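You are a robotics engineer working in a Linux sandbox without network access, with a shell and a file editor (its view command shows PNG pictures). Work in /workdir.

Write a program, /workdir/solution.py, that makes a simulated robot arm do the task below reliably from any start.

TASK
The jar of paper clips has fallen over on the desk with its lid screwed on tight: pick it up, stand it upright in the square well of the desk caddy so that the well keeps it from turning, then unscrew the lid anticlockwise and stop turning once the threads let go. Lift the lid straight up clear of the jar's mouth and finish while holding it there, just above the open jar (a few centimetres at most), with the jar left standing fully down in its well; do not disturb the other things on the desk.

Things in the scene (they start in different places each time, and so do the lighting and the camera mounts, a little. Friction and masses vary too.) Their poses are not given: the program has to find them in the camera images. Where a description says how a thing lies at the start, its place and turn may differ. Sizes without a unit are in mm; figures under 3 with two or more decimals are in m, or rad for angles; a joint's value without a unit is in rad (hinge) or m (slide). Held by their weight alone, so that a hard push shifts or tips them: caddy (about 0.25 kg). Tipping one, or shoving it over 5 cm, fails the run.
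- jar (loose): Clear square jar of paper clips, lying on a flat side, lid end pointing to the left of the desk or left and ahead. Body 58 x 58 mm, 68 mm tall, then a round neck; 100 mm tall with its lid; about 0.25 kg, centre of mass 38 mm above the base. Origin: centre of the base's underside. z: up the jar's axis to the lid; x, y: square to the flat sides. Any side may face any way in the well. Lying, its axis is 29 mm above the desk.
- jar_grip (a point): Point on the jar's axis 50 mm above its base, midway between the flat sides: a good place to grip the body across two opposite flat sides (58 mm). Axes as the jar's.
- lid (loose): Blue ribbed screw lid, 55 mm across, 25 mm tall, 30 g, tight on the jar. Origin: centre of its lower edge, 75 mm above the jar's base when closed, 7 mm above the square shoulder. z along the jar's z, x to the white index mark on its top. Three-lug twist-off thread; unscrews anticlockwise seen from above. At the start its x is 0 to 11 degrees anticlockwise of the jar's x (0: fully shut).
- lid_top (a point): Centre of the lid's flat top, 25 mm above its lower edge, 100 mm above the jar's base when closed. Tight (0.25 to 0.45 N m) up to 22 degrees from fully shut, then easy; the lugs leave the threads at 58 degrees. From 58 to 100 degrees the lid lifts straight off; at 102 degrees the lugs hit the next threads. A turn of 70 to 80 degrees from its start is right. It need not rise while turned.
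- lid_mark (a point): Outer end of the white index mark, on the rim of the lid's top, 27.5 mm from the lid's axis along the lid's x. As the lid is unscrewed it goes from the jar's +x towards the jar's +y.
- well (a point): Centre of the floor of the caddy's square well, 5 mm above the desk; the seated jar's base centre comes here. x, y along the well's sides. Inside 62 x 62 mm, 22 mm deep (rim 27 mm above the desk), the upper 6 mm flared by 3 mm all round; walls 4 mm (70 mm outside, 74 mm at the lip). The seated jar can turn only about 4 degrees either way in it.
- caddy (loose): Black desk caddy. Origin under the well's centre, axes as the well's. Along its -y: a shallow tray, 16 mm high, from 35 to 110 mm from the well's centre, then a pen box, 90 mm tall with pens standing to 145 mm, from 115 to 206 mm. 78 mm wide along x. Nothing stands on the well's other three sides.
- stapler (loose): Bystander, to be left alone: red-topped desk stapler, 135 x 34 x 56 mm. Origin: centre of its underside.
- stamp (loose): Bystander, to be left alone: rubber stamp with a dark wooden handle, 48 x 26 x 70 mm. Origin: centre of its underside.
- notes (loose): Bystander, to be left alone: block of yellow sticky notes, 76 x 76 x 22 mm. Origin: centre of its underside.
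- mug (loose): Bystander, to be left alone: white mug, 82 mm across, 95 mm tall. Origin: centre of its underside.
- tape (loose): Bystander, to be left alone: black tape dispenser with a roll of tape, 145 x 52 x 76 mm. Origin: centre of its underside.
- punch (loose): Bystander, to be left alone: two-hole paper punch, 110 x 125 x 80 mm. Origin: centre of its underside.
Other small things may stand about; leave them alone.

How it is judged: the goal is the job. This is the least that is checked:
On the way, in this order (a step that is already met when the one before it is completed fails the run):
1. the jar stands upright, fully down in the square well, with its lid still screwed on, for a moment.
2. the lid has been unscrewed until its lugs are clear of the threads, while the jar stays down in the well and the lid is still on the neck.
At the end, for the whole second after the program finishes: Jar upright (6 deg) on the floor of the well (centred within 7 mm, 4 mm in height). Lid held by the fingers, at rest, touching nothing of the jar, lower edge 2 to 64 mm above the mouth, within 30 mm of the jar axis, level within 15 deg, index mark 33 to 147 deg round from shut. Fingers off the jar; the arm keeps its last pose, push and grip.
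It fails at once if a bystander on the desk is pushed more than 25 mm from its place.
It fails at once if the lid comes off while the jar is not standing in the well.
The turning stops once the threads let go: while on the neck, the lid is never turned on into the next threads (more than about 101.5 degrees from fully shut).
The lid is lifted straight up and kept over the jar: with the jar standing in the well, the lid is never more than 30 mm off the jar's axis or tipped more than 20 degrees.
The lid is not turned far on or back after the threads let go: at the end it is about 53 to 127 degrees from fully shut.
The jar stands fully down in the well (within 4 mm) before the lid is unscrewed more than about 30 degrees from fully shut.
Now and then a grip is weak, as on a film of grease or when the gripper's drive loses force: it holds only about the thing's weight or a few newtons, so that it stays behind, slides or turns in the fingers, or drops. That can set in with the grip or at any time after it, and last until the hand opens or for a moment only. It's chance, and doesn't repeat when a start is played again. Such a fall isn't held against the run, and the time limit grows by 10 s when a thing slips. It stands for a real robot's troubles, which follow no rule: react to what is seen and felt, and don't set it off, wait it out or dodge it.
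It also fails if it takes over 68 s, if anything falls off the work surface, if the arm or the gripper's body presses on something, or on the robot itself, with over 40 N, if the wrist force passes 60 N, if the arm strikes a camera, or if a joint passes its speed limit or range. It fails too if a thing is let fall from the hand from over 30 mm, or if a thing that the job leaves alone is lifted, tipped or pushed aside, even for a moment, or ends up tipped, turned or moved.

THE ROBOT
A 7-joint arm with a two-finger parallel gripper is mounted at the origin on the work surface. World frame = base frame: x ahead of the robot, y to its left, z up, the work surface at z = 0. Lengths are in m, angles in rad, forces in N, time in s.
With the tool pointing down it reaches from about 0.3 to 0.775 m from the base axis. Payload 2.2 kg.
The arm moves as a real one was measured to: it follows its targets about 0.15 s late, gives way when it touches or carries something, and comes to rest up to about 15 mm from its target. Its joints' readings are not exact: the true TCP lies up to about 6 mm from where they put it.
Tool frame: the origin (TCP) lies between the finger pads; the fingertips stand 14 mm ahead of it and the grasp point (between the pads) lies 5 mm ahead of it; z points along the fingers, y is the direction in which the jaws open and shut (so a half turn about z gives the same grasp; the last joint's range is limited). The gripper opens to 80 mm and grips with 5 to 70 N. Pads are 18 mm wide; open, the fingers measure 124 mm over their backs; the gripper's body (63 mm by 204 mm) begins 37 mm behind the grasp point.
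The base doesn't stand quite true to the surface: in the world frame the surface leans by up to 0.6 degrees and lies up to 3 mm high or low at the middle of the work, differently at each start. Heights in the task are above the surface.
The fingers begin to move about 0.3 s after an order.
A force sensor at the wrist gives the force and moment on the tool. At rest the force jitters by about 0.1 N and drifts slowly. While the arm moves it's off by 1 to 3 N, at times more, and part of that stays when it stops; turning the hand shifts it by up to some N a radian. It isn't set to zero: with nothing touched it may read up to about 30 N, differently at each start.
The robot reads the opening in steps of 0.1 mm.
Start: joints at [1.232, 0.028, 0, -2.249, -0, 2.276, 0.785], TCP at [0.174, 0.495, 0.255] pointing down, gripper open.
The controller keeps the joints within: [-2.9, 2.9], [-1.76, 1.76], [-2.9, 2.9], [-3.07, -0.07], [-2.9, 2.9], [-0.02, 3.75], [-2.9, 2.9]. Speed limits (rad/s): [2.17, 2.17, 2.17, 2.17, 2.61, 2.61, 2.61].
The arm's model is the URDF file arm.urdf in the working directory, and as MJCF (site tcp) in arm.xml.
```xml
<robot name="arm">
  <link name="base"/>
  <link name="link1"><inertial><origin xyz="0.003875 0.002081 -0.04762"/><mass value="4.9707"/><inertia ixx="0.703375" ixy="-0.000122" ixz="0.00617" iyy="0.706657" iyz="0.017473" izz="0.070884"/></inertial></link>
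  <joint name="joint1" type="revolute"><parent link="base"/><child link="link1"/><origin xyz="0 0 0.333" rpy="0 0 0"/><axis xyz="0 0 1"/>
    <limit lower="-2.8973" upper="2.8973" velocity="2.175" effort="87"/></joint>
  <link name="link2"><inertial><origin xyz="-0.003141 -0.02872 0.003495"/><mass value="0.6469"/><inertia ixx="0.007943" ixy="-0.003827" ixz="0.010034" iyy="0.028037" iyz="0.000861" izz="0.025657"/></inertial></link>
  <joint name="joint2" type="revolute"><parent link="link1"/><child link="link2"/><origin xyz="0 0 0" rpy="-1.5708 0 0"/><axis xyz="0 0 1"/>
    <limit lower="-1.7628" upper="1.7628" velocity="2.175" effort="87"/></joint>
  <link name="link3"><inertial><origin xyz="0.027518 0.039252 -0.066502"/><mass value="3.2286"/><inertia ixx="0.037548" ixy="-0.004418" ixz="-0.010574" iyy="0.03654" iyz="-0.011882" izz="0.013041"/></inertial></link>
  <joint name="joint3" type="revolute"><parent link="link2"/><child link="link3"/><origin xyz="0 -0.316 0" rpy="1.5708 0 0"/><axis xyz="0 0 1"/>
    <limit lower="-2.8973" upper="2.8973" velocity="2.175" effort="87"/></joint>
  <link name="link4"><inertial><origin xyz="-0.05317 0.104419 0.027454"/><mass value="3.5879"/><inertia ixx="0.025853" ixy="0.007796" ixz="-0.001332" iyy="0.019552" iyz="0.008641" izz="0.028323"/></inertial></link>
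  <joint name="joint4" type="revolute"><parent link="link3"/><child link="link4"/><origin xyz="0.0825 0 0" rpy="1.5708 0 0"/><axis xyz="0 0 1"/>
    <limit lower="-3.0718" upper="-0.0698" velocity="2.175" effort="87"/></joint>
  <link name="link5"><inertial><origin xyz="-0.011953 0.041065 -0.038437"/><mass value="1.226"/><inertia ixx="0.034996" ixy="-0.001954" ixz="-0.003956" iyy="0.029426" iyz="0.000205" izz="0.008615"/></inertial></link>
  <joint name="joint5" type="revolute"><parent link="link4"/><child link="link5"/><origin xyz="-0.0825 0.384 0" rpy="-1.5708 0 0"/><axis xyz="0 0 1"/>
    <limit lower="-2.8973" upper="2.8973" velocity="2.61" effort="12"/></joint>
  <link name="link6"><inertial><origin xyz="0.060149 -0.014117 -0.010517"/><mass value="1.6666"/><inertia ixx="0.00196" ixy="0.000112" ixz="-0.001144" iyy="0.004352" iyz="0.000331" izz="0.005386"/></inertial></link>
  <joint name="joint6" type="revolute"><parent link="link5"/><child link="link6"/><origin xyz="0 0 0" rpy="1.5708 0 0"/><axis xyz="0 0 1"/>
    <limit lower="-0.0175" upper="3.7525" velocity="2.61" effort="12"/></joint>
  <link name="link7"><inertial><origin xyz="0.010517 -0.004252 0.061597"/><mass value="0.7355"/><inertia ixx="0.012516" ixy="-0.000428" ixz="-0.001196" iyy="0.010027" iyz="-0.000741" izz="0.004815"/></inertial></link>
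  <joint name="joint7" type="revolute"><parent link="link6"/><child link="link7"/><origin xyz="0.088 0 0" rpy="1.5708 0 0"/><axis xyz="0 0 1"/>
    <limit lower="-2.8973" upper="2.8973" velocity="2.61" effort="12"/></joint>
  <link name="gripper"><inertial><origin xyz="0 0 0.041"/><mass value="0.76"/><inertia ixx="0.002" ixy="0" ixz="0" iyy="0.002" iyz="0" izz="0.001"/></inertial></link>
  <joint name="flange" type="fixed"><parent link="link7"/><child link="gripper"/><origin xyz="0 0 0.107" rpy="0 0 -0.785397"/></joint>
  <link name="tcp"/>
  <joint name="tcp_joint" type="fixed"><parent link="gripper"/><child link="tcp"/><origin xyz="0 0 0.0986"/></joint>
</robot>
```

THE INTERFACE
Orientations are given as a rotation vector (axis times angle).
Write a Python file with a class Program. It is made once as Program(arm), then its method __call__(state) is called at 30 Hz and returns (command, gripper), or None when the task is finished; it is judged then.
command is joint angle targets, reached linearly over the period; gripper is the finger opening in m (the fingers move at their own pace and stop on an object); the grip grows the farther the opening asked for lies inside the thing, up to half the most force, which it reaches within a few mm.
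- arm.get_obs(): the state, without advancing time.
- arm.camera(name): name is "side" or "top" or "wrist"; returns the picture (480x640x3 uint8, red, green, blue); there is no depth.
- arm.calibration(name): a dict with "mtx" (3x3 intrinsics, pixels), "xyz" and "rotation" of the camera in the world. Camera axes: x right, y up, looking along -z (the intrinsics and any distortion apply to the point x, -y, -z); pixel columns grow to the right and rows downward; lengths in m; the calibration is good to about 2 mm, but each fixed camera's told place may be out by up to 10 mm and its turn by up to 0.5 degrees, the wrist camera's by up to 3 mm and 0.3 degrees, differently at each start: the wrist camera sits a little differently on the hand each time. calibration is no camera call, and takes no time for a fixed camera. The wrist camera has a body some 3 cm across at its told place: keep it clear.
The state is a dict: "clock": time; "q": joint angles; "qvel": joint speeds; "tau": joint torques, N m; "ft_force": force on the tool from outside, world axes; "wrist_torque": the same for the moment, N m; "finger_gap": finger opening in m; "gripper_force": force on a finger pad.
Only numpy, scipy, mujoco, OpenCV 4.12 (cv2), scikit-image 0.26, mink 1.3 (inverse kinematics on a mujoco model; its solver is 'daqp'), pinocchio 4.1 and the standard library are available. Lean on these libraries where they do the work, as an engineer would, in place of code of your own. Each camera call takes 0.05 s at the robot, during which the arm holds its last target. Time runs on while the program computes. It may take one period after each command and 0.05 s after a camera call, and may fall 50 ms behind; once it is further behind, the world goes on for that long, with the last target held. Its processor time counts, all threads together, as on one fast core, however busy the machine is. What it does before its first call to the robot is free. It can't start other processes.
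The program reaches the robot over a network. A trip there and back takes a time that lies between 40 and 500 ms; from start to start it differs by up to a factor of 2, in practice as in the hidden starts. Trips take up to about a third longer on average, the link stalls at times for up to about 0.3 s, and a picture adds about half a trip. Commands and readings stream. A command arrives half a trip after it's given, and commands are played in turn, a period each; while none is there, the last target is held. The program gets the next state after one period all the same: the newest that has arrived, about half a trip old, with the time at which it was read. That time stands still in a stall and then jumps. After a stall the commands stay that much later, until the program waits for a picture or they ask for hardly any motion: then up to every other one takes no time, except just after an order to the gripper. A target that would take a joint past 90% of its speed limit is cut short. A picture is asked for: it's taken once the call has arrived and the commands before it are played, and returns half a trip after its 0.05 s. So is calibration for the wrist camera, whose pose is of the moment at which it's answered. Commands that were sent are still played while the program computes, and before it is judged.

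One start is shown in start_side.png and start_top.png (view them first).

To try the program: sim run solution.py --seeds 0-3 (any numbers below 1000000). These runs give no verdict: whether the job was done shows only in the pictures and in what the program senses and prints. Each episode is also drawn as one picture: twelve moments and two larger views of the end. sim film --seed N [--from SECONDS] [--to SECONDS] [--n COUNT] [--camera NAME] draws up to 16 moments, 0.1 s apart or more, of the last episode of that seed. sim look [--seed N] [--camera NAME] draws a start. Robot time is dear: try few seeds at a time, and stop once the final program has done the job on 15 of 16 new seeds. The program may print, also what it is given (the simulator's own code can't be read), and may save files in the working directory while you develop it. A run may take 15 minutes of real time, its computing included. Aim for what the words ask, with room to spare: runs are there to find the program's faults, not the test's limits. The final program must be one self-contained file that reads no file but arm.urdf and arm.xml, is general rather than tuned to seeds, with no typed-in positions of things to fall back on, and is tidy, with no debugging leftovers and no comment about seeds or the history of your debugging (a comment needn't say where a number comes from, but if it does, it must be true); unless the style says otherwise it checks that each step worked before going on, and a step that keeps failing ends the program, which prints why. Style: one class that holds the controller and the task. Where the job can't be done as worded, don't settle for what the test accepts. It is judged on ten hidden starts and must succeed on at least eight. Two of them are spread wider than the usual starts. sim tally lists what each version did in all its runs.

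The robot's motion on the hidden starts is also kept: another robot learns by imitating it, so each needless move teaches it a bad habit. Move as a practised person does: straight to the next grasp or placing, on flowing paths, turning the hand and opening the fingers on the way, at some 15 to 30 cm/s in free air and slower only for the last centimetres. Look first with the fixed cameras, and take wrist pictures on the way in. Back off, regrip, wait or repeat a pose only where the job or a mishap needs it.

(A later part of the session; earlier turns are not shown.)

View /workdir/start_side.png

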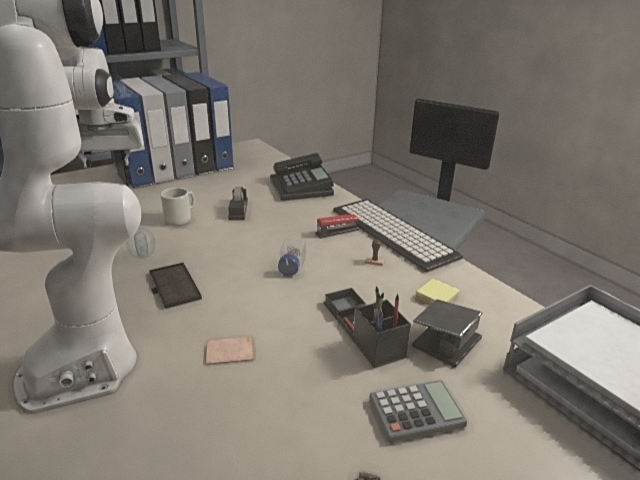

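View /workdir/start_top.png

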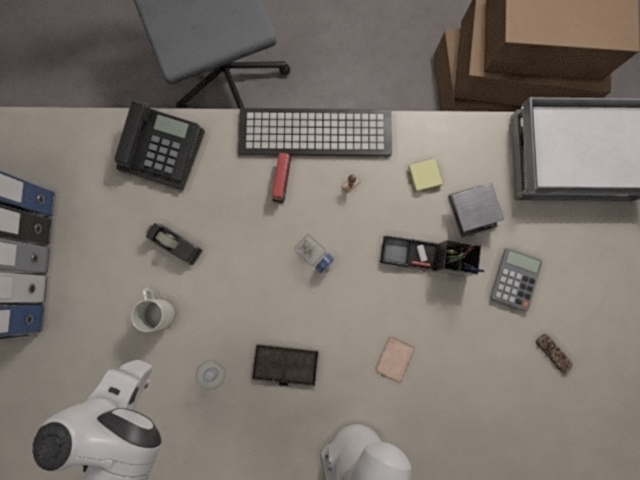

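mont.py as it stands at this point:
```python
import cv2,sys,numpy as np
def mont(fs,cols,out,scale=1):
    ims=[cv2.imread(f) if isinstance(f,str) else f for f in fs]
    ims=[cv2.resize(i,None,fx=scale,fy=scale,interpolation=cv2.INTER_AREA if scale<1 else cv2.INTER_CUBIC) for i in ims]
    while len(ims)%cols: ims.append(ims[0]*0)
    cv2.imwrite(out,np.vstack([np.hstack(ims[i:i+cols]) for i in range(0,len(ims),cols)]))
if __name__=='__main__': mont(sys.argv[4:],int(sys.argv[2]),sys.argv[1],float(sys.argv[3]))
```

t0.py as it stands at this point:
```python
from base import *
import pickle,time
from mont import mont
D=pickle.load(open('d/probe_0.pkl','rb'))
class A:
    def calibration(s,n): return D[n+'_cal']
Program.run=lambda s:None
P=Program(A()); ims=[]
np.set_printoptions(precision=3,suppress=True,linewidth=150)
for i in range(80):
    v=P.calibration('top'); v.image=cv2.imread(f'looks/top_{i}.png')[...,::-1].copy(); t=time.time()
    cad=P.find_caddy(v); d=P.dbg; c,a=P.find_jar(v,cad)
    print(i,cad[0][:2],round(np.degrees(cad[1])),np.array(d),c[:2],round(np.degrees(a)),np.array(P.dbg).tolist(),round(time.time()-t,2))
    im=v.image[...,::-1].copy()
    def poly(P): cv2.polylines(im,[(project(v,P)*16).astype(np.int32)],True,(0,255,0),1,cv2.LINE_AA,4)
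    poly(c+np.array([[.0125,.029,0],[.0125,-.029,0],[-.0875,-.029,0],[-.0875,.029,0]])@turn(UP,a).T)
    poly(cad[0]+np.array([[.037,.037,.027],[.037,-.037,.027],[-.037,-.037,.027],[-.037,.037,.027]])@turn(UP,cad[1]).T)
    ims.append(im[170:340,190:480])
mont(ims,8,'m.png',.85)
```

```bash
cd /workdir; cat > solution.py <<'E'
"""Stand the fallen jar in the caddy's well, unscrew its lid and hold the lid above it.

The jar is picked up by its lid with the hand leaning over the lid end, so that the hand
leans no more than that when the jar stands. The top camera finds things roughly; outlines
of the jar and the caddy fitted to wrist pictures give the last millimetres. The hand then
comes upright over the lid, turns it, checks the turn on the index mark and lifts it.

Poses are 4x4 matrices. The hand's origin is the grasp point. The jar's origin is the middle
of its closed lid, with z up its axis and x square to a flat side.
"""
from types import SimpleNamespace

import cv2
import mink
import mujoco
import numpy as np
from numpy import linspace as span
from numpy import radians as rad
from numpy.linalg import inv, norm
from scipy import ndimage
from scipy.spatial import cKDTree

DT = 1 / 30
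X, Y, Z = np.eye(3)

LID_R, LID_H = 0.027, 0.025
JAR_HALF, LID_MID = 0.029, 0.0875
JAR_WEIGHT = 2.7
WELL_FLOOR, WELL_RIM = 0.005, 0.027
OPEN, SHUT = 0.08, 0.0
GRASP_AHEAD = 0.005

# The arm's servo, as stiffness and damping per joint and at the flange, and its dry friction.
JOINT_K = np.diag([40.0, 30, 50, 23, 35, 24, 13])
JOINT_D = np.diag([4.0, 6, 5, 5, 3, 2, 1])
FLANGE_K = np.diag([750.0, 750, 750, 14, 14, 14])
FLANGE_D = np.diag([37.0, 37, 37, 2, 2, 2])
FRICTION = np.array([0.68, 0.7, 0.68, 0.9, 0.68, 0.87, 0.43])
SAG_LOAD = 2.5
JOINT_SPEED = np.array([1.0, 1.0, 1.1, 1.1, 1.5, 1.5, 1.75])
FAST, NEAR, SLOW = 0.28, 0.14, 0.055

LEANS = rad([45, 38, 52, 31, 24])
LID_GOAL, LID_FREE, LID_LIMIT = rad([78, 66, 96])
PRESS = 8.0
LID_LIFT = 0.04
TRIES = 5


class Failure(Exception):
    """The job cannot be finished; the message says why."""


def grid(*axes):
    return np.stack(np.meshgrid(*axes, indexing="ij"), -1).reshape(-1, len(axes))


def pose(place=(0, 0, 0), turn=(0, 0, 0)):
    T = np.eye(4)
    T[:3, :3] = cv2.Rodrigues(np.asarray(turn, float))[0]
    T[:3, 3] = place
    return T


def apply(T, points):
    return points @ T[:3, :3].T + T[:3, 3]


def wrap(angle, period=2 * np.pi):
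    return (angle + period / 2) % period - period / 2


def yaw_of(T):
    return np.arctan2(T[1, 0], T[0, 0])


def tilt_of(T):
    return np.arccos(np.clip(T[2, 2], -1, 1))


def lying(place, yaw):
    """The jar on its side, lid towards yaw, x up."""
    return pose(place, Z * (yaw + np.pi)) @ pose(turn=-Y * np.pi / 2)


def grip(lean):
    """The hand in the jar's frame: square to the axis at 0, along it at a right angle."""
    return pose(turn=Y * (np.pi / 2 - lean)) @ pose(turn=X * np.pi)


def ring(radius, z, half=0.0):
    """A circle, or a square with rounded corners, z above the jar's base."""
    a = (np.arange(16 if half else 40) + 0.5) * np.pi / (8 if half else 20)
    unit = np.c_[np.cos(a), np.sin(a)]
    return np.c_[radius * unit + half * np.sign(unit), np.full(len(a), z - LID_MID)]


def project(view, points):
    c = (points - view.pose[:3, 3]) @ view.pose[:3, :3] * [1, -1, -1]
    return c[..., :2] / np.maximum(c[..., 2:], 1e-3) * view.focal + view.centre


def unproject(view, pixels, z):
    n = (np.asarray(pixels, float) - view.centre) / view.focal
    rays = np.stack([n[..., 0], -n[..., 1], -np.ones(n.shape[:-1])], -1) @ view.pose[:3, :3].T
    return view.pose[:3, 3] + rays * ((z - view.pose[2, 3]) / rays[..., 2])[..., None]


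def sample(image, pixels):
    return ndimage.map_coordinates(image, np.moveaxis(pixels[..., ::-1], -1, 0), order=1, mode="nearest")


def hull_of(view, points):
    return cv2.convexHull(project(view, points).astype(np.float32))[:, 0]


def inside(hull, pixels, margin):
    edge = np.roll(hull, -1, 0) - hull
    normal = np.c_[edge[:, 1], -edge[:, 0]] / (norm(edge, axis=1)[:, None] + 1e-9)
    return (pixels @ normal.T - (hull * normal).sum(1) < margin).all(1)


# Shapes as convex parts, for fitting outlines.
BODY = np.r_[ring(0.0025, 0, 0.025), ring(0.004, 0.0015, 0.025), ring(0.004, 0.063, 0.025),
             ring(0.003, 0.066, 0.025), ring(0.022, 0.0715)]
LID = np.r_[ring(LID_R, 0.075), ring(LID_R, 0.098), ring(0.026, 0.1)]
CLIPS = grid([-0.016, 0.016], [-0.018, 0.018], np.array([0.008, 0.045]) - LID_MID)
CADDY = [grid([-0.039, 0.039], [-0.206, 0.039], [0, 0.005]),
         grid([-0.035, 0.035], [-0.035, 0.035], [0, 0.021]),
         np.r_[grid([-0.035, 0.035], [-0.035, 0.035], [0.021]), grid([-0.037, 0.037], [-0.037, 0.037], [0.027])],
         grid([-0.039, 0.039], [-0.11, -0.035], [0, 0.016]),
         grid([-0.039, 0.039], [-0.206, -0.115], [0, 0.09])]

# Shapes as balls (x, y, z, radius), for keeping clear of things.
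HAND_BALLS = np.r_[grid([-0.0155, 0.0155], span(-0.087, 0.087, 9), [-0.053, -0.085], [0.017]),
                   grid([0], [-0.051, 0.051], [-0.002, -0.016, -0.03], [0.011]),
                   grid([0.06, 0.082], [0], [-0.083], [0.022]),
                   grid([0], [0], [-0.135, -0.17, -0.21], [0.05])]
JAR_BALLS = grid([-0.017, 0.017], [-0.017, 0.017], [-0.075, -0.055, -0.035], [0.014])


class Program:
    def __init__(self, arm):
        self.arm = arm
        self.model = mujoco.MjModel.from_xml_path("arm.xml")
        self.config = mink.Configuration(self.model)
        self.data = self.config.data
        self.tool_task = mink.FrameTask("tcp", "site", position_cost=1.0, orientation_cost=0.3)
        self.limits = [mink.ConfigurationLimit(self.model, min_distance_from_limits=0.08)]
        self.state = None
        self.q = None                 # where the joints are meant to be
        self.speed = np.zeros(7)
        self.drag = np.zeros(7)       # each joint's friction, as a signed share of the most
        self.load = self.wanted_load = 0.0    # downward force the arm is to bear at the hand
        self.opening = OPEN
        self.home = self.mount = self.caddy = self.obstacles = None
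        self.script = self.run()

    def __call__(self, state):
        self.state = state
        try:
            return self.command(next(self.script)), self.opening
        except StopIteration:
            return None
        except Failure as reason:
            print(f"Stopped: {reason}")
            return None

    # ---- The task ----

    def run(self):
        self.q = self.home = np.array(self.state["q"])
        self.mount = self.calibration("wrist")
        self.mount.pose = inv(self.fk(self.q)) @ self.mount.pose
        jar = self.survey()
        for _ in range(TRIES + 2):
            if jar is None:
                jar = yield from self.look_again()
            if not self.near_seat(jar):
                jar = yield from self.move_jar(jar)
                continue
            jar, view = yield from self.look_at_lid(jar)
            if jar is not None and self.is_seated(jar):
                yield from self.open_jar(jar, view)
                return
            print("The jar is not down in the well.")
            if jar is not None:
                jar = yield from self.move_jar(jar)
        raise Failure("the jar could not be stood in the well")

    def look_again(self):
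        """Clear the top camera's view and find the jar afresh."""
        self.opening = OPEN
        yield from self.follow(self.transit(self.home, rise=0.1), FAST)
        return self.survey()

    def move_jar(self, jar):
        """One go at bringing the jar into the well. Returns where it should now be, if known."""
        plan = self.plan_grasp(jar)
        jar = yield from self.approach(jar, plan)
        if jar is None:
            print("The jar is not where it was expected.")
            return None
        grasp = jar @ plan.grip
        if norm(grasp - plan.grasp) > 0.45:
            return jar
        path = self.curve(grasp, over=0.03)
        yield from self.follow(path, self.slowing(path, 0.015), grip_at_end=True)
        if not (yield from self.await_grip()):
            print("The fingers did not close on the jar.")
            yield from self.release()
            return jar
        held = inv(self.measured()) @ jar
        if plan.rest is not None:
            return (yield from self.set_down(held, plan.rest))
        if not (yield from self.carry(plan.q_place, held)):
            return (yield from self.after_drop(jar))
        return (yield from self.insert(held))

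    def approach(self, jar, plan):
        """Go to just short of the grasp and measure the jar from there."""
        self.opening = OPEN
        yield from self.follow(self.transit(plan.q_view), FAST)
        return self.locate_jar((yield from self.look()), jar)

    def carry(self, q_end, held):
        self.wanted_load = JAR_WEIGHT
        path = self.transit(q_end, rise=0.15, held=held)
        return (yield from self.follow(path, FAST, stop_if=self.hand_empty))

    def after_drop(self, last_seen):
        """The jar has left the fingers; if the hand has hardly moved, it is still there."""
        print("The jar slipped out of the fingers.")
        yield from self.release()
        near = norm((self.measured() - last_seen)[:2, 3]) < 0.04
        return last_seen if near else None

    def insert(self, held):
        """From beside the well: measure the jar in the hand and the well, and lower it in."""
        for _ in range(TRIES):
            view = yield from self.look()
            if self.hand_empty():
                return (yield from self.after_drop(np.eye(4)))
            hand = self.measured()
            jar = self.locate_held(view, hand @ held)
            if jar is None:
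                print("The jar cannot be made out in the hand.")
                return (yield from self.set_down(held, self.free_spot(hand @ held, held)))
            held = inv(hand) @ jar
            if tilt_of(jar) > rad(25):
                print("The jar has swung in the fingers.")
                return (yield from self.set_down(held, self.free_spot(jar, held)))
            well_seen = self.locate_caddy(view, jar)
            seat = self.seat(yaw_of(jar))
            beside = self.beside_well(seat) @ inv(held)
            if not well_seen or tilt_of(jar) > rad(13):
                yield from self.follow(self.curve(pose(0.01 * Z) @ beside), NEAR)
                continue
            rest_force = self.state["ft_force"][2]
            above = self.curve(pose((WELL_RIM - WELL_FLOOR + 0.008) * Z) @ seat @ inv(held), over=0.01)
            path = above + self.curve(pose(-0.003 * Z) @ seat @ inv(held), start=above[-1])[1:]
            yield from self.follow(path, self.slowing(path, 0.038),
                                   stop_if=lambda: self.state["ft_force"][2] - rest_force > 10)
            self.wanted_load = 0.0
            yield from self.settle()
            if (self.measured() @ held - seat)[2, 3] < 0.006 or self.hand_empty():
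                yield from self.release()
                return seat
            print("The jar caught on the well's rim.")
            self.wanted_load = JAR_WEIGHT
            yield from self.follow(self.transit(self.ik(beside, self.q), rise=0.04), NEAR)
        raise Failure("the jar would not go into the well")

    def set_down(self, held, rest):
        """Put the jar on the desk, to be taken again with a better grasp."""
        hand = rest @ inv(held)
        q_above = self.reach(pose(0.025 * Z) @ hand, self.q)
        if q_above is None:
            raise Failure("the arm cannot reach a place to put the jar down")
        self.wanted_load = JAR_WEIGHT
        path = self.transit(q_above, rise=0.04, held=held)
        path += self.curve(pose(-0.003 * Z) @ hand, start=q_above)[1:]
        if not (yield from self.follow(path, self.slowing(path, 0.025), stop_if=self.hand_empty)):
            return (yield from self.after_drop(rest))
        yield from self.release()
        return rest

    def look_at_lid(self, jar):
        """Bring the hand upright a little above the standing jar's lid and measure the jar."""
        self.opening = OPEN
        q_above = self.over_lid(jar[:3, 3] + 0.033 * Z, [yaw_of(self.fk(self.q))], LID_GOAL)
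        yield from self.follow(self.transit(q_above, rise=0.02), FAST)
        view = yield from self.look()
        jar = self.locate_jar(view, jar)
        if jar is not None:
            self.locate_caddy(view, jar)
        return jar, view

    def open_jar(self, jar, view):
        """Unscrew the lid of the seated jar and lift it."""
        mark = self.find_mark(view, jar)
        if mark is None:
            raise Failure("the lid's index mark cannot be seen")
        start = wrap(mark - yaw_of(self.caddy) - rad(15), np.pi / 2) + rad(15)
        shut = mark - start - yaw_of(self.caddy)
        for _ in range(TRIES):
            if (yield from self.unscrew(jar, mark, shut)) and (yield from self.lift_lid()):
                print("The lid is off and held above the jar.")
                return
            yield from self.release()
            jar, view = yield from self.look_at_lid(jar)
            mark = None if jar is None else self.find_mark(view, jar)
            if mark is None:
                raise Failure("the lid is no longer on the jar")
        raise Failure("the lid keeps slipping in the fingers")

    def unscrew(self, jar, mark, shut):
        """Grip the lid with its mark towards the camera and turn it until it is free.

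        shut is the angle from the caddy's x to the mark of the fully shut lid.
        """
        def opened():
            return wrap(mark - yaw_of(self.caddy) - shut)

        left = max(LID_GOAL - opened(), 0)
        q_grip = self.over_lid(jar[:3, 3], mark + rad([-30, 30]), left)
        path = self.curve(self.fk(q_grip), end=q_grip, over=0.015)
        yield from self.follow(path, self.slowing(path, 0.012), grip_at_end=True)
        if not (yield from self.await_grip()):
            print("The fingers did not close on the lid.")
            return False
        held = inv(self.measured()) @ jar
        for _ in range(2):
            if opened() > LID_FREE:
                break
            before = opened()
            self.wanted_load = -PRESS
            yield from self.follow([self.q, self.q - np.eye(7)[6] * (LID_GOAL - before)], FAST, pace=0.55)
            self.wanted_load = 0.0
            view = yield from self.look()
            lid = self.measured() @ held
            self.locate_caddy(view, lid)
            mark = self.find_mark(view, lid)
            if mark is None or self.hand_empty() or opened() - before < 0.7 * (LID_GOAL - before):
                print("The lid did not turn with the fingers.")
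                return False
        if opened() > LID_LIMIT:
            raise Failure("the lid has been turned too far to come off")
        return opened() > LID_FREE

    def lift_lid(self):
        """Raise the lid straight up and check that it came, and that the jar did not."""
        low = self.measured()
        yield from self.follow(self.curve(pose(LID_LIFT * Z) @ low), 0.08, stop_if=self.hand_empty)
        view = yield from self.look()
        if self.hand_empty():
            print("The lid slipped out of the fingers.")
            return False
        return True

    # ---- Planning ----

    def seat(self, yaw):
        """The jar's pose in the well, turned as near to yaw as the well allows."""
        square = yaw + wrap(yaw_of(self.caddy) - yaw, np.pi / 2)
        return self.caddy @ pose((WELL_FLOOR + LID_MID) * Z, Z * (square - yaw_of(self.caddy)))

    def beside_well(self, seat):
        """The jar's pose from which the wrist camera sees both it and the well."""
        return seat @ pose([0.03, 0, WELL_RIM - WELL_FLOOR + 0.022])

    def near_seat(self, jar):
        return norm((jar - self.seat(0))[:3, 3]) < 0.025 and tilt_of(jar) < rad(10)

    def is_seated(self, jar):
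        offset = (jar - self.seat(0))[:3, 3]
        return norm(offset[:2]) < 0.008 and abs(offset[2]) < 0.006 and tilt_of(jar) < rad(6)

    @staticmethod
    def view_pose(grasp):
        return pose(0.035 * Z) @ grasp @ pose(-0.04 * Z)

    def grasp_option(self, jar, hold):
        """Joints for looking at the jar and grasping it with this grip, and what that costs."""
        grasp = jar @ hold
        view = self.view_pose(grasp)
        room = min(self.room(apply(T, HAND_BALLS[:, :3]), HAND_BALLS[:, 3])
                   for T in (grasp, pose(0.025 * Z) @ grasp, view))
        q_view = self.reach(view, self.q, then=grasp) if room > 0.005 else None
        if q_view is None:
            return None
        q_grasp = self.ik(grasp, q_view)
        room = min(room, self.arm_room(q_grasp))
        if room < 0.005:
            return None
        cost = self.effort(self.q, q_view) + self.strain(q_grasp) + 200 * max(0.022 - room, 0)
        return SimpleNamespace(grip=hold, grasp=grasp, q_view=q_view, q_grasp=q_grasp, cost=cost, rest=None)

    def plan_direct(self, jar):
        """The best lid grasp that also stands the jar in the well, or None."""
        best = None
        faces = span(0, 1.5 * np.pi, 4) if tilt_of(jar) < rad(40) else [0]
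        for lean, face in grid(LEANS, faces):
            awkward = 3 * abs(lean - LEANS[0]) + 12 * max(rad(35) - lean, 0)
            plan = self.grasp_option(jar, pose(turn=Z * face) @ grip(lean))
            if plan is None or (best and plan.cost + awkward > best.cost):
                continue
            for side in rad([90, 180, 0]):
                seat = self.seat(yaw_of(self.caddy) + side)
                place = seat @ grip(lean)
                q_place = self.reach(self.beside_well(seat) @ grip(lean), plan.q_grasp, then=place)
                if q_place is not None and self.arm_room(self.ik(place, q_place)) > 0.008:
                    plan.q_place = q_place
                    plan.cost += awkward + self.effort(plan.q_grasp, q_place) + 2 * (side != rad(90))
                    best = plan if best is None or plan.cost < best.cost else best
                    break
        return best

    def plan_grasp(self, jar):
        plan = self.plan_direct(jar)
        if plan is None:
            raise Failure("no grasp of the jar is both in reach and clear of other things")
        return plan

    def free_spot(self, jar, held):
        """A clear place on the desk, near the jar's, for it to stand on."""
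        spots = jar[:3, 3] * [1, 1, 0] + grid(span(-0.16, 0.16, 9), span(-0.16, 0.16, 9), [LID_MID])
        for spot in spots[np.argsort(norm(spots - jar[:3, 3], axis=1))]:
            rest = pose(spot, Z * np.arctan2(-jar[0, 1], jar[1, 1]))
            if self.obstacles.query(spot * [1, 1, 0])[0] > 0.075:
                q = self.reach(rest @ inv(held), self.q)
                if q is not None and self.arm_room(q) > 0.015:
                    return rest
        raise Failure("there is no clear place to put the jar down")

    def over_lid(self, place, yaws, turn):
        """Joints for the upright hand at place, with room for the last joint to make the turn.

        The hand's yaw is kept within yaws where that is possible, and else as near as can be.
        """
        yaw = yaw_of(self.fk(self.q))
        middle, half = np.mean(yaws), np.ptp(yaws) / 2
        yaw = middle + np.clip(wrap(yaw - middle), -half, half)
        q = self.reach(pose(place, Z * yaw) @ grip(np.pi / 2), self.q)
        if q is None:
            q = self.reach(pose(place, Z * (yaw - 1)) @ grip(np.pi / 2), self.q)
        if q is None:
            raise Failure("the arm cannot reach over the well")
        q[6] = max(q[6], self.model.jnt_range[6, 0] + 0.25 + turn)
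        return q

    def room(self, centres, radii):
        return (self.obstacles.query(centres, distance_upper_bound=0.15)[0] - radii).min()

    def arm_room(self, q, held=None):
        """Least distance from the hand, the wrist and a held jar to the things on the desk."""
        hand = self.fk(q)
        elbow, wrist = self.data.body("link4").xpos, self.data.body("link6").xpos
        forearm = wrist + np.outer([0, 0.15, 0.3], elbow - wrist)
        room = min(self.room(apply(hand, HAND_BALLS[:, :3]), HAND_BALLS[:, 3]),
                   self.room(forearm, 0.065), wrist[2] - 0.075)
        if held is not None:
            room = min(room, self.room(apply(hand @ held, JAR_BALLS[:, :3]), JAR_BALLS[:, 3]))
        return room

    @staticmethod
    def effort(q_from, q_to):
        times = np.abs(q_to - q_from) / JOINT_SPEED
        return 0.6 * times.max() + 0.15 * times.sum()

    def strain(self, q):
        """A cost for joints near their limits, and for an arm that is nearly straight."""
        low, high = self.model.jnt_range.T
        margin = np.minimum(q - low, high - q)
        return 3 * np.maximum(0.3 - margin, 0).sum() + 3 * max(q[3] + 0.9, 0)

    # ---- Kinematics and paths ----

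    def fk(self, q):
        self.config.update(q)
        T = np.eye(4)
        T[:3, :3] = self.data.site("tcp").xmat.reshape(3, 3)
        T[:3, 3] = self.data.site("tcp").xpos + GRASP_AHEAD * T[:3, 2]
        return T

    def measured(self):
        return self.fk(self.state["q"])

    def ik(self, hand, seed):
        tcp = hand @ pose(-GRASP_AHEAD * Z)
        self.tool_task.set_target(mink.SE3.from_matrix(tcp))
        self.config.update(seed)
        for _ in range(25):
            step = mink.solve_ik(self.config, [self.tool_task], 1.0, "daqp", damping=2e-4, limits=self.limits)
            size = np.abs(step).max()
            self.config.integrate_inplace(step * min(1, 0.5 / (size + 1e-9)), 1.0)
            if size < 1e-3:
                break
        return self.config.q

    def reaches(self, q, hand):
        return np.abs(self.fk(q) - hand).max() < 0.001 and q[5] > 1.05 and q[3] < -0.6

    def reach(self, hand, q_from, then=None):
        """The easiest joints for this hand pose (from which the pose `then` follows), or None."""
        bearing = np.arctan2(hand[1, 3], hand[0, 3])
        seeds = [q_from]
        for swivel in (0, -0.7, 0.7):
            q7 = wrap(np.pi / 4 + bearing + swivel * 0.5 - np.arctan2(hand[0, 1], -hand[1, 1]))
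            ends = [q7] if abs(q7) < 2.2 else [-2.5, 2.5]
            seeds += [np.array([bearing - swivel, 0.6, swivel, -2, 0, 2.5, end]) for end in ends]
        options = [self.ik(hand, seed) for seed in seeds]
        for q in sorted(options, key=lambda q: self.effort(q_from, q) + self.strain(q)):
            if self.reaches(q, hand):
                q_then = q if then is None else self.ik(then, q)
                if then is None or (self.reaches(q_then, then) and np.abs(q_then - q).max() < 0.6):
                    return q
        return None

    def curve(self, hand, start=None, end=None, over=0.0, rise=0.0, count=10):
        """Joint path to a hand pose that sets off `rise` upwards and comes down from `over`."""
        start = self.q if start is None else start
        end = self.ik(hand, start) if end is None else end
        a, d = self.fk(start)[:3, 3], self.fk(end)[:3, 3]
        b = a + rise * Z if rise else (2 * a + d + over * Z) / 3
        c = d + over * Z if over else (b + d) / 2
        wait = 0.12 if rise else 0.0
        path = [start]
        for s in span(0, 1, count)[1:-1]:
            turned = np.clip((s - wait) / (1 - wait), 0, 1)
            q = start + (end - start) * turned ** 2 * (3 - 2 * turned)
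            T = self.fk(q)
            T[:3, 3] = (1 - s) ** 3 * a + 3 * s * (1 - s) * ((1 - s) * b + s * c) + s ** 3 * d
            path.append(self.ik(T, q))
        return path + [end]

    def transit(self, end, rise=0.0, held=None):
        """The lowest arc to these joints that keeps clear of the things on the desk."""
        if self.fk(self.q)[2, 3] < 0.08:
            rise = max(rise, 0.08)
        need = min(0.03, 0.8 * self.arm_room(self.q, held), 0.8 * self.arm_room(end, held))
        arcs = []
        for extra in (0, 0.04, 0.08, 0.14):
            path = self.curve(None, end=end, rise=rise + extra * (rise > 0), over=extra, count=22)
            arcs.append((min(self.arm_room(q, held) for q in path[1:-1]), path))
            if arcs[-1][0] > need:
                break
        return max(arcs, key=lambda arc: arc[0])[1]

    def slowing(self, path, last):
        """Speeds along a path that is slow over its last stretch."""
        places = np.array([self.fk(q)[:3, 3] for q in path])
        left = norm((places[1:] + places[:-1]) / 2 - places[-1], axis=1)
        return np.interp(left, [last, last + 0.01, last + 0.08], [SLOW, NEAR, FAST])

    # ---- Control ----

    def servo(self, q):
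        """The servo's stiffness and damping at q, and the torque that bears the hand's load."""
        self.config.update(q)
        flange, tool = np.zeros((6, 7)), np.zeros((3, 7))
        mujoco.mj_jacBody(self.model, self.data, flange[:3], flange[3:], self.model.body("gripper").id)
        mujoco.mj_jacSite(self.model, self.data, tool, None, self.model.site("tcp").id)
        return (JOINT_K + flange.T @ FLANGE_K @ flange, JOINT_D + flange.T @ FLANGE_D @ flange,
                tool[2] * (SAG_LOAD + self.load))

    def command(self, q):
        """The target that makes the soft servo follow q despite friction, inertia and load."""
        speed = (q - self.q) / DT
        self.drag = np.clip(self.drag + np.clip((q - self.q) / 0.002, -0.4, 0.4), -1, 1)
        self.load += np.clip(self.wanted_load - self.load, -1, 1)
        stiffness, damping, weight = self.servo(q)
        inertia = self.config.get_inertia_matrix() @ (speed - self.speed) / DT
        torque = FRICTION * self.drag + weight + 0.8 * (damping @ speed + inertia)
        self.q, self.speed = q, speed
        low, high = self.model.jnt_range.T
        return np.clip(q + np.linalg.solve(stiffness, torque), low + 0.01, high - 0.01)

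    def resync(self):
        """Plan on from where the resting arm really is, without changing its target."""
        q = np.array(self.state["q"])
        pull = self.servo(q)[0] @ (self.q - q)
        self.drag = np.clip(self.drag + pull / FRICTION, -1, 1)
        self.q, self.speed = q, np.zeros(7)

    def follow(self, path, speeds, stop_if=None, grip_at_end=False, pace=1.0):
        """Move smoothly along a joint path. Returns False if stop_if cut it short."""
        path = np.array(path)
        places = np.array([self.fk(q)[:3, 3] for q in path])
        steps = np.maximum(norm(np.diff(places, axis=0), axis=1) / speeds,
                           (np.abs(np.diff(path, axis=0)) / (pace * JOINT_SPEED)).max(1))
        knots = np.r_[0, np.cumsum(steps + 1e-6)]
        window = np.hanning(17 if knots[-1] > 1 else 13)[1:-1]
        times = np.arange(2 - len(window), knots[-1] / DT + len(window)) * DT
        track = np.stack([np.convolve(np.interp(times, knots, joint), window / window.sum(), "valid")
                          for joint in path.T], 1)
        for i, q in enumerate(track):
            if stop_if and stop_if():
                for share in span(0.85, 0, 7) if np.abs(self.speed).max() > 0.3 else [0]:
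                    yield self.q + self.speed * share
                return False
            if grip_at_end and len(track) - i < 9:
                self.opening = SHUT
            yield q
        return True

    def wait(self, seconds, until=lambda: False):
        for _ in range(round(seconds / DT)):
            if until():
                return True
            yield self.q
        return False

    def settle(self):
        yield from self.wait(0.2)
        yield from self.wait(1.0, lambda: np.abs(self.state["qvel"]).max() < 0.015)

    def look(self):
        """A wrist picture, once the arm has caught up with its target."""
        yield from self.wait(0.17)
        view = self.picture("wrist")
        self.resync()
        return view

    def hand_empty(self):
        return self.state["finger_gap"] < 0.044

    def await_grip(self):
        def gripping():
            return self.state["finger_gap"] < 0.062 and self.state["gripper_force"] > 15

        yield from self.wait(1.5, lambda: gripping() or self.hand_empty())
        return gripping() and not self.hand_empty()

    def release(self):
        self.opening, self.wanted_load = OPEN, 0.0
        yield from self.wait(2.0 if self.hand_empty() else 0.45, lambda: self.state["finger_gap"] > 0.065)

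    # ---- Cameras ----

    def calibration(self, name):
        told = self.arm.calibration(name)
        matrix = np.array(told["mtx"])
        return SimpleNamespace(focal=matrix.diagonal()[:2], centre=matrix[:2, 2],
                               pose=pose(told["xyz"], told["rotation"]))

    def picture(self, name):
        """A camera's view, with its picture as log brightness and log blue-to-red ratio."""
        image = self.arm.camera(name)
        self.state = self.arm.get_obs()
        if name == "wrist":
            view = SimpleNamespace(focal=self.mount.focal, centre=self.mount.centre,
                                   pose=self.measured() @ self.mount.pose)
        else:
            view = self.calibration(name)
        view.image = image
        red, green, blue = cv2.split(cv2.log(image.astype(np.float32) + 15))
        view.tones = cv2.GaussianBlur(cv2.merge([(red + green + blue) / 3, blue - red]), (0, 0), 1.1)
        return view

    # ---- The top camera ----

    def survey(self):
        view = self.picture("top")
        grey = cv2.GaussianBlur(view.image.astype(np.float32).mean(2), (0, 0), 0.8)
        view.light = grey / cv2.blur(cv2.morphologyEx(grey, cv2.MORPH_CLOSE, np.ones((45, 45))), (21, 21))
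        view.blue = view.tones[..., 1] - np.median(view.tones[120:400, 120:520, 1])
        if self.caddy is None:
            self.caddy = self.find_caddy(view)
        jar = self.find_jar(view)
        if self.obstacles is None:
            self.obstacles = self.find_obstacles(view, jar)
        return jar

    @staticmethod
    def turned(points, yaws):
        """Copies of the points turned about z by each of the yaws."""
        flat = (points[:, 0] + 1j * points[:, 1]) * np.exp(1j * yaws)[:, None]
        return np.stack([flat.real, flat.imag, np.broadcast_to(points[:, 2], flat.shape)], -1)

    def find_caddy(self, view):
        """Search for dark walls with desk around them and the well's lighter floor within."""
        dark = np.clip((0.75 - view.light) / 0.3, 0, 1)
        rim = np.r_[grid([-0.033, 0.033], span(-0.03, 0.03, 4), [0.025]),
                    grid(span(-0.02, 0.02, 3), [-0.033, 0.033], [0.025])]
        walls = np.r_[grid([-0.034, 0.034], span(-0.11, -0.045, 3), [0.016]),
                      grid([-0.032, 0.032], span(-0.2, -0.122, 4), [0.09])]
        desk = np.r_[grid([-0.05, 0.05], span(-0.11, 0.035, 5), [0.01]),
                     grid(span(-0.035, 0.035, 5), [0.049], [0.01]),
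                     grid([-0.052, 0.052], [-0.2, -0.14], [0.05])]
        box = grid([-0.02, 0, 0.02], [-0.185, -0.16, -0.135], [0.07])
        floor = grid([-0.015, 0.015], [-0.015, 0.015], [WELL_FLOOR])

        def score(guesses):
            def at(image, points):
                world = (guesses * [1, 1, 0])[:, None] + self.turned(points, guesses[:, 2])
                return sample(image, project(view, world))

            on_floor = at(view.light, floor)
            lighter = sum(np.clip(on_floor.mean(1) - at(view.light, part).mean(1), -0.2, 0.15)
                          for part in (rim, box))
            return (at(dark, rim).mean(1) + at(dark, walls).mean(1) - 1.5 * at(dark, desk).mean(1)
                    + 2 * lighter - 3 * on_floor.std(1))

        blobs = cv2.morphologyEx((view.light < 0.75).astype(np.uint8), cv2.MORPH_CLOSE, np.ones((19, 19)))
        places = grid(np.arange(0.25, 0.8, 0.007), np.arange(-0.5, 0.5, 0.007), [0.02])
        places = places[sample(cv2.erode(blobs, np.ones((17, 17))), project(view, places)) > 0]
        if len(places):
            yaws = rad(np.arange(0, 360, 8))
            guesses = np.c_[np.repeat(places[:, :2], len(yaws), 0), np.tile(yaws, len(places))]
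            guesses = guesses[score(guesses).argmax()] + grid(*span(-1, 1, 9) * np.c_[[0.006, 0.006, 0.08]])
            scores = score(guesses)
            if scores.max() > 1.3:
                x, y, yaw = guesses[scores.argmax()]
                return pose([x, y, 0], Z * yaw)
        raise Failure("the caddy cannot be seen")

    def find_jar(self, view):
        """Find the blue lid, and the side of it on which the cool, speckled body lies."""
        mask = cv2.morphologyEx((view.blue > 0.18).astype(np.uint8), cv2.MORPH_CLOSE, np.ones((3, 3)))
        count, labels, stats, centres = cv2.connectedComponentsWithStats(mask)
        speckle = np.abs(cv2.GaussianBlur(view.light, (0, 0), 2) / view.light - 1)
        speckle, cool = np.minimum(speckle / 0.045, 1), np.clip(view.blue / 0.08, 0, 1)
        yaws = rad(np.arange(0, 360, 3))
        found = []
        for i in range(1, count):
            centre, top = (unproject(view, centres[i], z) for z in (JAR_HALF, LID_MID + LID_H / 2))
            across, along, _ = apply(inv(self.caddy), top)
            among_pens = abs(across) < 0.06 and -0.26 < along < -0.1
            area = stats[i, cv2.CC_STAT_AREA]
            if among_pens or not (40 < area < 700 and 0.22 < norm(centre[:2]) < 0.85):
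                continue

            def mean(image, xs, ys):
                return sample(image, project(view, centre + self.turned(grid(xs, ys, [0]), yaws))).mean(1)

            lid = (labels == i) * np.clip(view.blue / 0.3, 0, 1)
            body = span(-0.083, -0.025, 9)
            scores = (2 * mean(lid, span(-0.011, 0.011, 5), span(-0.026, 0.026, 11))
                      + mean(cool, body, span(-0.025, 0.025, 9))
                      - 0.5 * mean(cool, body, [-0.045, -0.038, 0.038, 0.045])
                      + mean(speckle, span(-0.078, -0.04, 9), span(-0.018, 0.018, 9)))
            disc = np.pi * (LID_R * view.focal[0] / (view.pose[2, 3] - top[2])) ** 2
            standing = area > 0.82 * disc
            found.append((scores.max(), pose(top - LID_H / 2 * Z) if standing
                          else lying(centre, yaws[scores.argmax()])))
        if not found:
            raise Failure("the jar cannot be seen")
        return max(found, key=lambda item: item[0])[1]

    def find_obstacles(self, view, jar):
        """Points that fill whatever is not bare desk, up to the tallest thing of its colour."""
        chroma = view.tones[..., 1]
        small = cv2.resize(np.clip(128 + 400 * chroma, 0, 255).astype(np.uint8), None, fx=0.25, fy=0.25)
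        desk = cv2.resize(cv2.medianBlur(small, 31), chroma.shape[::-1])
        tint = cv2.GaussianBlur(chroma, (0, 0), 1) - (desk - 128.0) / 400
        edges = cv2.morphologyEx(view.tones[..., 0], cv2.MORPH_GRADIENT, np.ones((3, 3)))
        mask = ((np.abs(tint) > 0.055) | (view.light < 0.45) | (edges > 0.17)).astype(np.uint8)
        mask[[0, -1]] = mask[:, [0, -1]] = 0
        wide = [1.35, 1.35, 1.12]
        cv2.fillConvexPoly(mask, hull_of(view, apply(jar, np.r_[BODY, LID * [1, 1, 1.6]] * wide)).astype(int), 0)
        for part in (CADDY[0], CADDY[-1]):
            cv2.fillConvexPoly(mask, hull_of(view, apply(self.caddy, part * [1.3, 1.1, 1] + 0.007 * Y)).astype(int), 0)
        mask = cv2.morphologyEx(mask, cv2.MORPH_CLOSE, np.ones((5, 5)))
        mask = cv2.erode(cv2.morphologyEx(mask, cv2.MORPH_OPEN, np.ones((5, 5))), np.ones((3, 3)))
        count, labels = cv2.connectedComponents(mask)
        red, green, blue = np.moveaxis(view.image.astype(np.float32), 2, 0)
        index = np.arange(count)
        heights = np.select(
            [ndimage.mean(green > 1.3 * blue, labels, index) > 0.5,     # sticky notes
             ndimage.mean(red > 1.6 * green, labels, index) > 0.3,      # stapler
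             ndimage.mean(view.light < 0.6, labels, index) > 0.5],      # tape, stamp, punch
            [0.022, 0.056, 0.08], 0.095)
        pixels = 2 * np.argwhere(mask[::2, ::2])[:, ::-1]
        tops = heights[labels[pixels[:, 1], pixels[:, 0]]]
        points = [unproject(view, pixels, share * tops) for share in span(0, 1, 8)]
        for ys, top in (((-0.11, 0.039), WELL_RIM), ((-0.206, -0.115), 0.09), ((-0.21, -0.125), 0.145)):
            points.append(apply(self.caddy, grid(span(-0.039, 0.039, 11), span(*ys, 18), span(0, top, 12))))
        points = np.concatenate(points)
        return cKDTree(points[norm(points[:, :2], axis=1) < 1.0], balanced_tree=False)

    # ---- The wrist camera ----

    @staticmethod
    def outline(view, parts, T, hidden):
        """Points on the parts' silhouette: their places, outward normals in the picture, and part."""
        hulls, rims = [], []
        for part in parts:
            world = apply(T, part)
            pixels = project(view, world)
            order = cv2.convexHull(pixels.astype(np.float32), returnPoints=False)[:, 0]
            hulls.append(pixels[order])
            order = np.r_[order, order[0]]
            edge = np.diff(pixels[order], axis=0)
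            length = norm(edge, axis=1) + 1e-9
            run = np.r_[0, np.cumsum(length)]
            at = np.arange(4, min(run[-1], 4000), 9)
            k = np.searchsorted(run, at) - 1
            depth = (view.pose[:3, 3] - world[order]) @ view.pose[:3, 2]
            share = (at - run[k]) / length[k]
            share = (share * depth[k] / (share * depth[k] + (1 - share) * depth[k + 1]))[:, None]
            rims.append((world[order[k]] * (1 - share) + world[order[k + 1]] * share,
                         np.c_[edge[k, 1], -edge[k, 0]] / length[k, None]))
        kept = []
        for i, (points, normals) in enumerate(rims):
            pixels = project(view, points)
            keep = (pixels > 3).all(1) & (pixels < np.array(view.image.shape[1::-1]) - 4).all(1)
            if parts[i] is not LID:
                for j, hull in enumerate(hulls):
                    if j != i:
                        keep &= ~inside(hull, pixels, 3 if parts[j] is LID else -1)
            for hull in hidden:
                keep &= ~inside(hull, pixels, 2)
            kept.append((points[keep], normals[keep], np.full(keep.sum(), i)))
        return [np.concatenate(column) for column in zip(*kept)]

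    @staticmethod
    def find_edges(view, pixels, normals, width, kinds):
        """Along each normal, the offset and strength (0 to 1) of the likeliest edge.

        Kind 0 is clear plastic, 1 the dark blue lid, 2 the black caddy.
        """
        offsets = np.arange(-width - 2, width + 3)
        lines = pixels[:, None] + offsets[:, None] * normals[:, None]
        along = normals[:, None, ::-1] * [-2.5, 2.5]
        profile = sum(cv2.remap(view.tones, (lines + k * along).astype(np.float32), None, cv2.INTER_LINEAR,
                                borderMode=cv2.BORDER_REPLICATE) for k in (-1, 0, 1))
        lighter, bluer = np.moveaxis(profile[:, 2:] - profile[:, :-2], 2, 0) / 6
        response = np.choose(kinds[:, None], [np.hypot(lighter, 3 * np.minimum(bluer, 0)) / 0.012,
                                              np.maximum(lighter - 3 * bluer, 0) / 0.08,
                                              np.maximum(lighter, 0) / 0.04])
        before, here, after = response[:, :-2], response[:, 1:-1], response[:, 2:]
        strength = ((here >= before) & (here > after)) * here ** 2 / (1 + here ** 2)
        offsets = offsets[2:-2]
        best = np.arange(len(pixels)), (strength * np.exp(-0.5 * (offsets / width) ** 2)).argmax(1)
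        fine = (before - after)[best] / (2 * (before - 2 * here + after)[best] - 1e-9)
        return offsets[best[1]] + np.clip(fine, -0.5, 0.5), strength[best]

    def fit(self, view, parts, guess, spread, widths, hidden=(), start=None):
        """Fit the parts' outline to the picture's edges. Returns the pose and how well it fits.

        spread is how far the guess may be out: three shifts and three turns, in its own frame.
        """
        T = guess if start is None else start
        kinds = np.array([0 if part is BODY else 1 if part is LID else 2 for part in parts])
        prior = np.asarray(spread) ** -2.0
        for width in widths:
            points, normals, part = self.outline(view, parts, T, hidden)
            if len(points) < 25:
                return T, 0.0
            pixels = project(view, points)
            offsets, strength = self.find_edges(view, pixels, normals, width, kinds[part])
            pull = ((project(view, points + 1e-5 * T.T[:3, None, :3]) - pixels) * normals).sum(2).T / 1e-5
            slope = np.c_[pull, np.cross(apply(inv(T), points), pull)]
            moved = inv(guess) @ T
            moved = np.r_[moved[:3, 3], cv2.Rodrigues(moved[:3, :3])[0][:, 0]]
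            step = np.zeros(6)
            for sharpness in (2, 3, 4, 5):
                weight = strength / (1 + ((slope @ step - offsets) * sharpness / width) ** 2) / 4
                step = np.linalg.solve(slope.T * weight @ slope + np.diag(prior),
                                       slope.T @ (weight * offsets) - prior * moved)
            T = T @ pose(step[:3], step[3:])
        return T, np.mean(strength * np.exp(-0.5 * ((slope @ step - offsets) / 1.3) ** 2))

    def best_fit(self, view, parts, guesses, spread, hidden=(), widest=30):
        rough = [(guess, *self.fit(view, parts, guess, spread, (widest, 18, 10, 6), hidden)) for guess in guesses]
        rough.sort(key=lambda item: -item[2])
        return max((self.fit(view, parts, guess, spread, (8, 5, 4, 3), hidden, start)
                    for guess, start, _ in rough[:2]), key=lambda item: item[1])

    def onto_lid(self, view, jar):
        """Shift a guess of the jar's pose, level, so that its lid covers the blue in the picture."""
        mask = cv2.morphologyEx((view.tones[..., 1] > 0.12).astype(np.uint8), cv2.MORPH_OPEN, np.ones((11, 11)))
        count, _, stats, centres = cv2.connectedComponentsWithStats(mask)
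        if count < 2:
            return jar
        seen = unproject(view, centres[1 + stats[1:, cv2.CC_STAT_AREA].argmax()], jar[2, 3])
        for _ in range(2):
            cover = cv2.fillConvexPoly(np.zeros_like(mask), hull_of(view, apply(jar, LID)).astype(int), 1)
            moments = cv2.moments(cover)
            middle = jar[:3, 3] if moments["m00"] == 0 else unproject(
                view, np.array([moments["m10"], moments["m01"]]) / moments["m00"], jar[2, 3])
            jar = pose(seen - middle) @ jar
        return jar

    def locate_jar(self, view, guess):
        """The pose of the jar where it lies or stands, or None."""
        standing = tilt_of(guess) < rad(40)
        spread = [0.02, 0.02, 0.01, 0.03, 0.03, 0.3] if standing else [0.008, 0.02, 0.02, 0.2, 0.03, 0.03]
        centred = self.onto_lid(view, guess)
        turns = np.outer(rad([0, -30, 30]), Z) if standing else np.outer(rad([0, -9, 9]), X)
        jar, quality = self.best_fit(view, [BODY, LID], [guess] + [centred @ pose(turn=t) for t in turns], spread)
        if quality < 0.45:
            place = centred[:3, 3] * [1, 1, 0]
            guesses = [pose(place + LID_MID * Z, Z * yaw) for yaw in rad([0, 30, 60])]
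            for yaw, raised in grid(rad(np.arange(0, 360, 24)), rad([-15, 0, 20, 60])):
                height = JAR_HALF * np.cos(raised) + LID_MID * max(np.sin(raised), 0)
                guesses.append(lying(place + height * Z, yaw) @ pose(turn=Y * raised))
            guesses = [self.onto_lid(view, guess) for guess in guesses]
            jar, quality = max(self.best_fit(view, [BODY, LID], guesses, [0.02] * 3 + [0.2] * 3),
                               (jar, quality), key=lambda item: item[1])
        return jar if quality > 0.35 else None

    def locate_held(self, view, guess):
        """The pose of the jar in the fingers, about which it sags and may have swung, or None."""
        spread = [0.008, 0.004, 0.008, 0.1, 0.15, 0.05]
        found = None, 0.0
        for swings, skews in (([-9, -3, 3], [-4, 0, 4]), (range(-96, 20, 8), [-4, 4])):
            guesses = [guess @ pose(turn=[skew, -swing, 0]) for swing, skew in rad(grid(swings, skews))]
            found = max(found, self.best_fit(view, [BODY, LID], guesses, spread), key=lambda item: item[1])
            if found[1] > 0.5:
                break
        return found[0] if found[1] > 0.35 else None

    def locate_caddy(self, view, jar):
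        """Update the caddy's pose from a picture with the jar in front. Returns whether it was seen."""
        hidden = [hull_of(view, apply(jar, part)) for part in (LID, CLIPS)]
        level = pose(self.caddy[:3, 3], Z * yaw_of(self.caddy))
        guesses = [level @ pose(shift) for shift in 0.014 * np.array([0 * X, X, -X, Y, -Y])]
        caddy, quality = self.best_fit(view, CADDY, guesses, [0.02, 0.02, 0.005, 0.012, 0.012, 0.05], hidden, 40)
        if quality > 0.4:
            self.caddy = caddy
        return quality > 0.4

    def find_mark(self, view, lid):
        """The bearing of the white mark on the top of the upright lid, or None."""
        bearings = rad(np.arange(-180, 180))
        spokes = lid[:3, 3] + self.turned(grid(span(0.015, 0.023, 5), [0], [LID_H / 2]), bearings)
        pixels = project(view, spokes)
        white = np.median(sample(view.tones[..., 0] - view.tones[..., 1], pixels), axis=1)
        white = ndimage.uniform_filter1d(white, 7, mode="wrap")
        stripe = white - np.maximum(np.roll(white, 16), np.roll(white, -16))
        stripe[(pixels[..., 1] > view.image.shape[0] - 2).any(1)] = 0
        if stripe.max() < 0.15:
            return None
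        near = np.abs(wrap(bearings - bearings[stripe.argmax()])) < rad(10)
        return np.angle(np.sum(near * np.maximum(stripe, 0) * np.exp(1j * bearings)))
E
cat > t4.py <<'E'
from solution import *
import pickle,time,sys
from mont import mont
D=pickle.load(open('d/probe_0.pkl','rb'))
class A:
    def calibration(s,n): return D[n+'_cal']
    def camera(s,n): return s.im
    def get_obs(s): return D['st']
np.set_printoptions(precision=2,suppress=True,linewidth=170); ims=[]
def scene(i):
    a=A(); a.im=cv2.imread(f'looks/top_{i}.png')[...,::-1].copy(); P=Program(a); P.q=D['st']['q']; return P,P.survey()
if __name__=='__main__':
  for i in range(int(sys.argv[1]),int(sys.argv[2])):
    t=time.process_time(); P,jar=scene(i); t1=time.process_time(); pl=P.plan_direct(jar); t2=time.process_time()
    s=f"{i} {jar[:3,3]} {np.degrees(np.arctan2(jar[1,2],jar[0,2])):4.0f} cad {np.degrees(yaw_of(P.caddy)):3.0f} t {t1-t:.2f} {t2-t1:.2f}"
    if pl: print(s,'lean',round(np.degrees(np.arcsin(-pl.grip[2,2]))),'cost %.1f room %.0f'%(pl.cost,1e3*min(1,P.arm_room(pl.q_grasp))),pl.q_grasp,pl.q_place)
    else: print(s,'NONE')
    v=P.calibration('top'); im=P.arm.im[...,::-1].copy(); pts=P.obstacles.data; pts=pts[pts[:,2]>.02]; pts=pts[np.argsort(pts[:,2])]
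    for p,z in zip(project(v,pts).astype(int),pts[:,2]):
        if 0<=p[0]<640 and 0<=p[1]<480: im[p[1],p[0]]=(0,0,255) if z>.085 else (0,255,255) if z>.06 else (0,255,0) if z>.03 else (255,0,0)
    if pl:
        for p in project(v,apply(pl.grasp,HAND_BALLS[:42,:3])): cv2.circle(im,tuple(p.astype(int)),2,(255,0,255),-1)
    ims.append(im[140:410,110:490])
  mont(ims[:25],5,'m.png',1)
E
python t4.py 0 80
```

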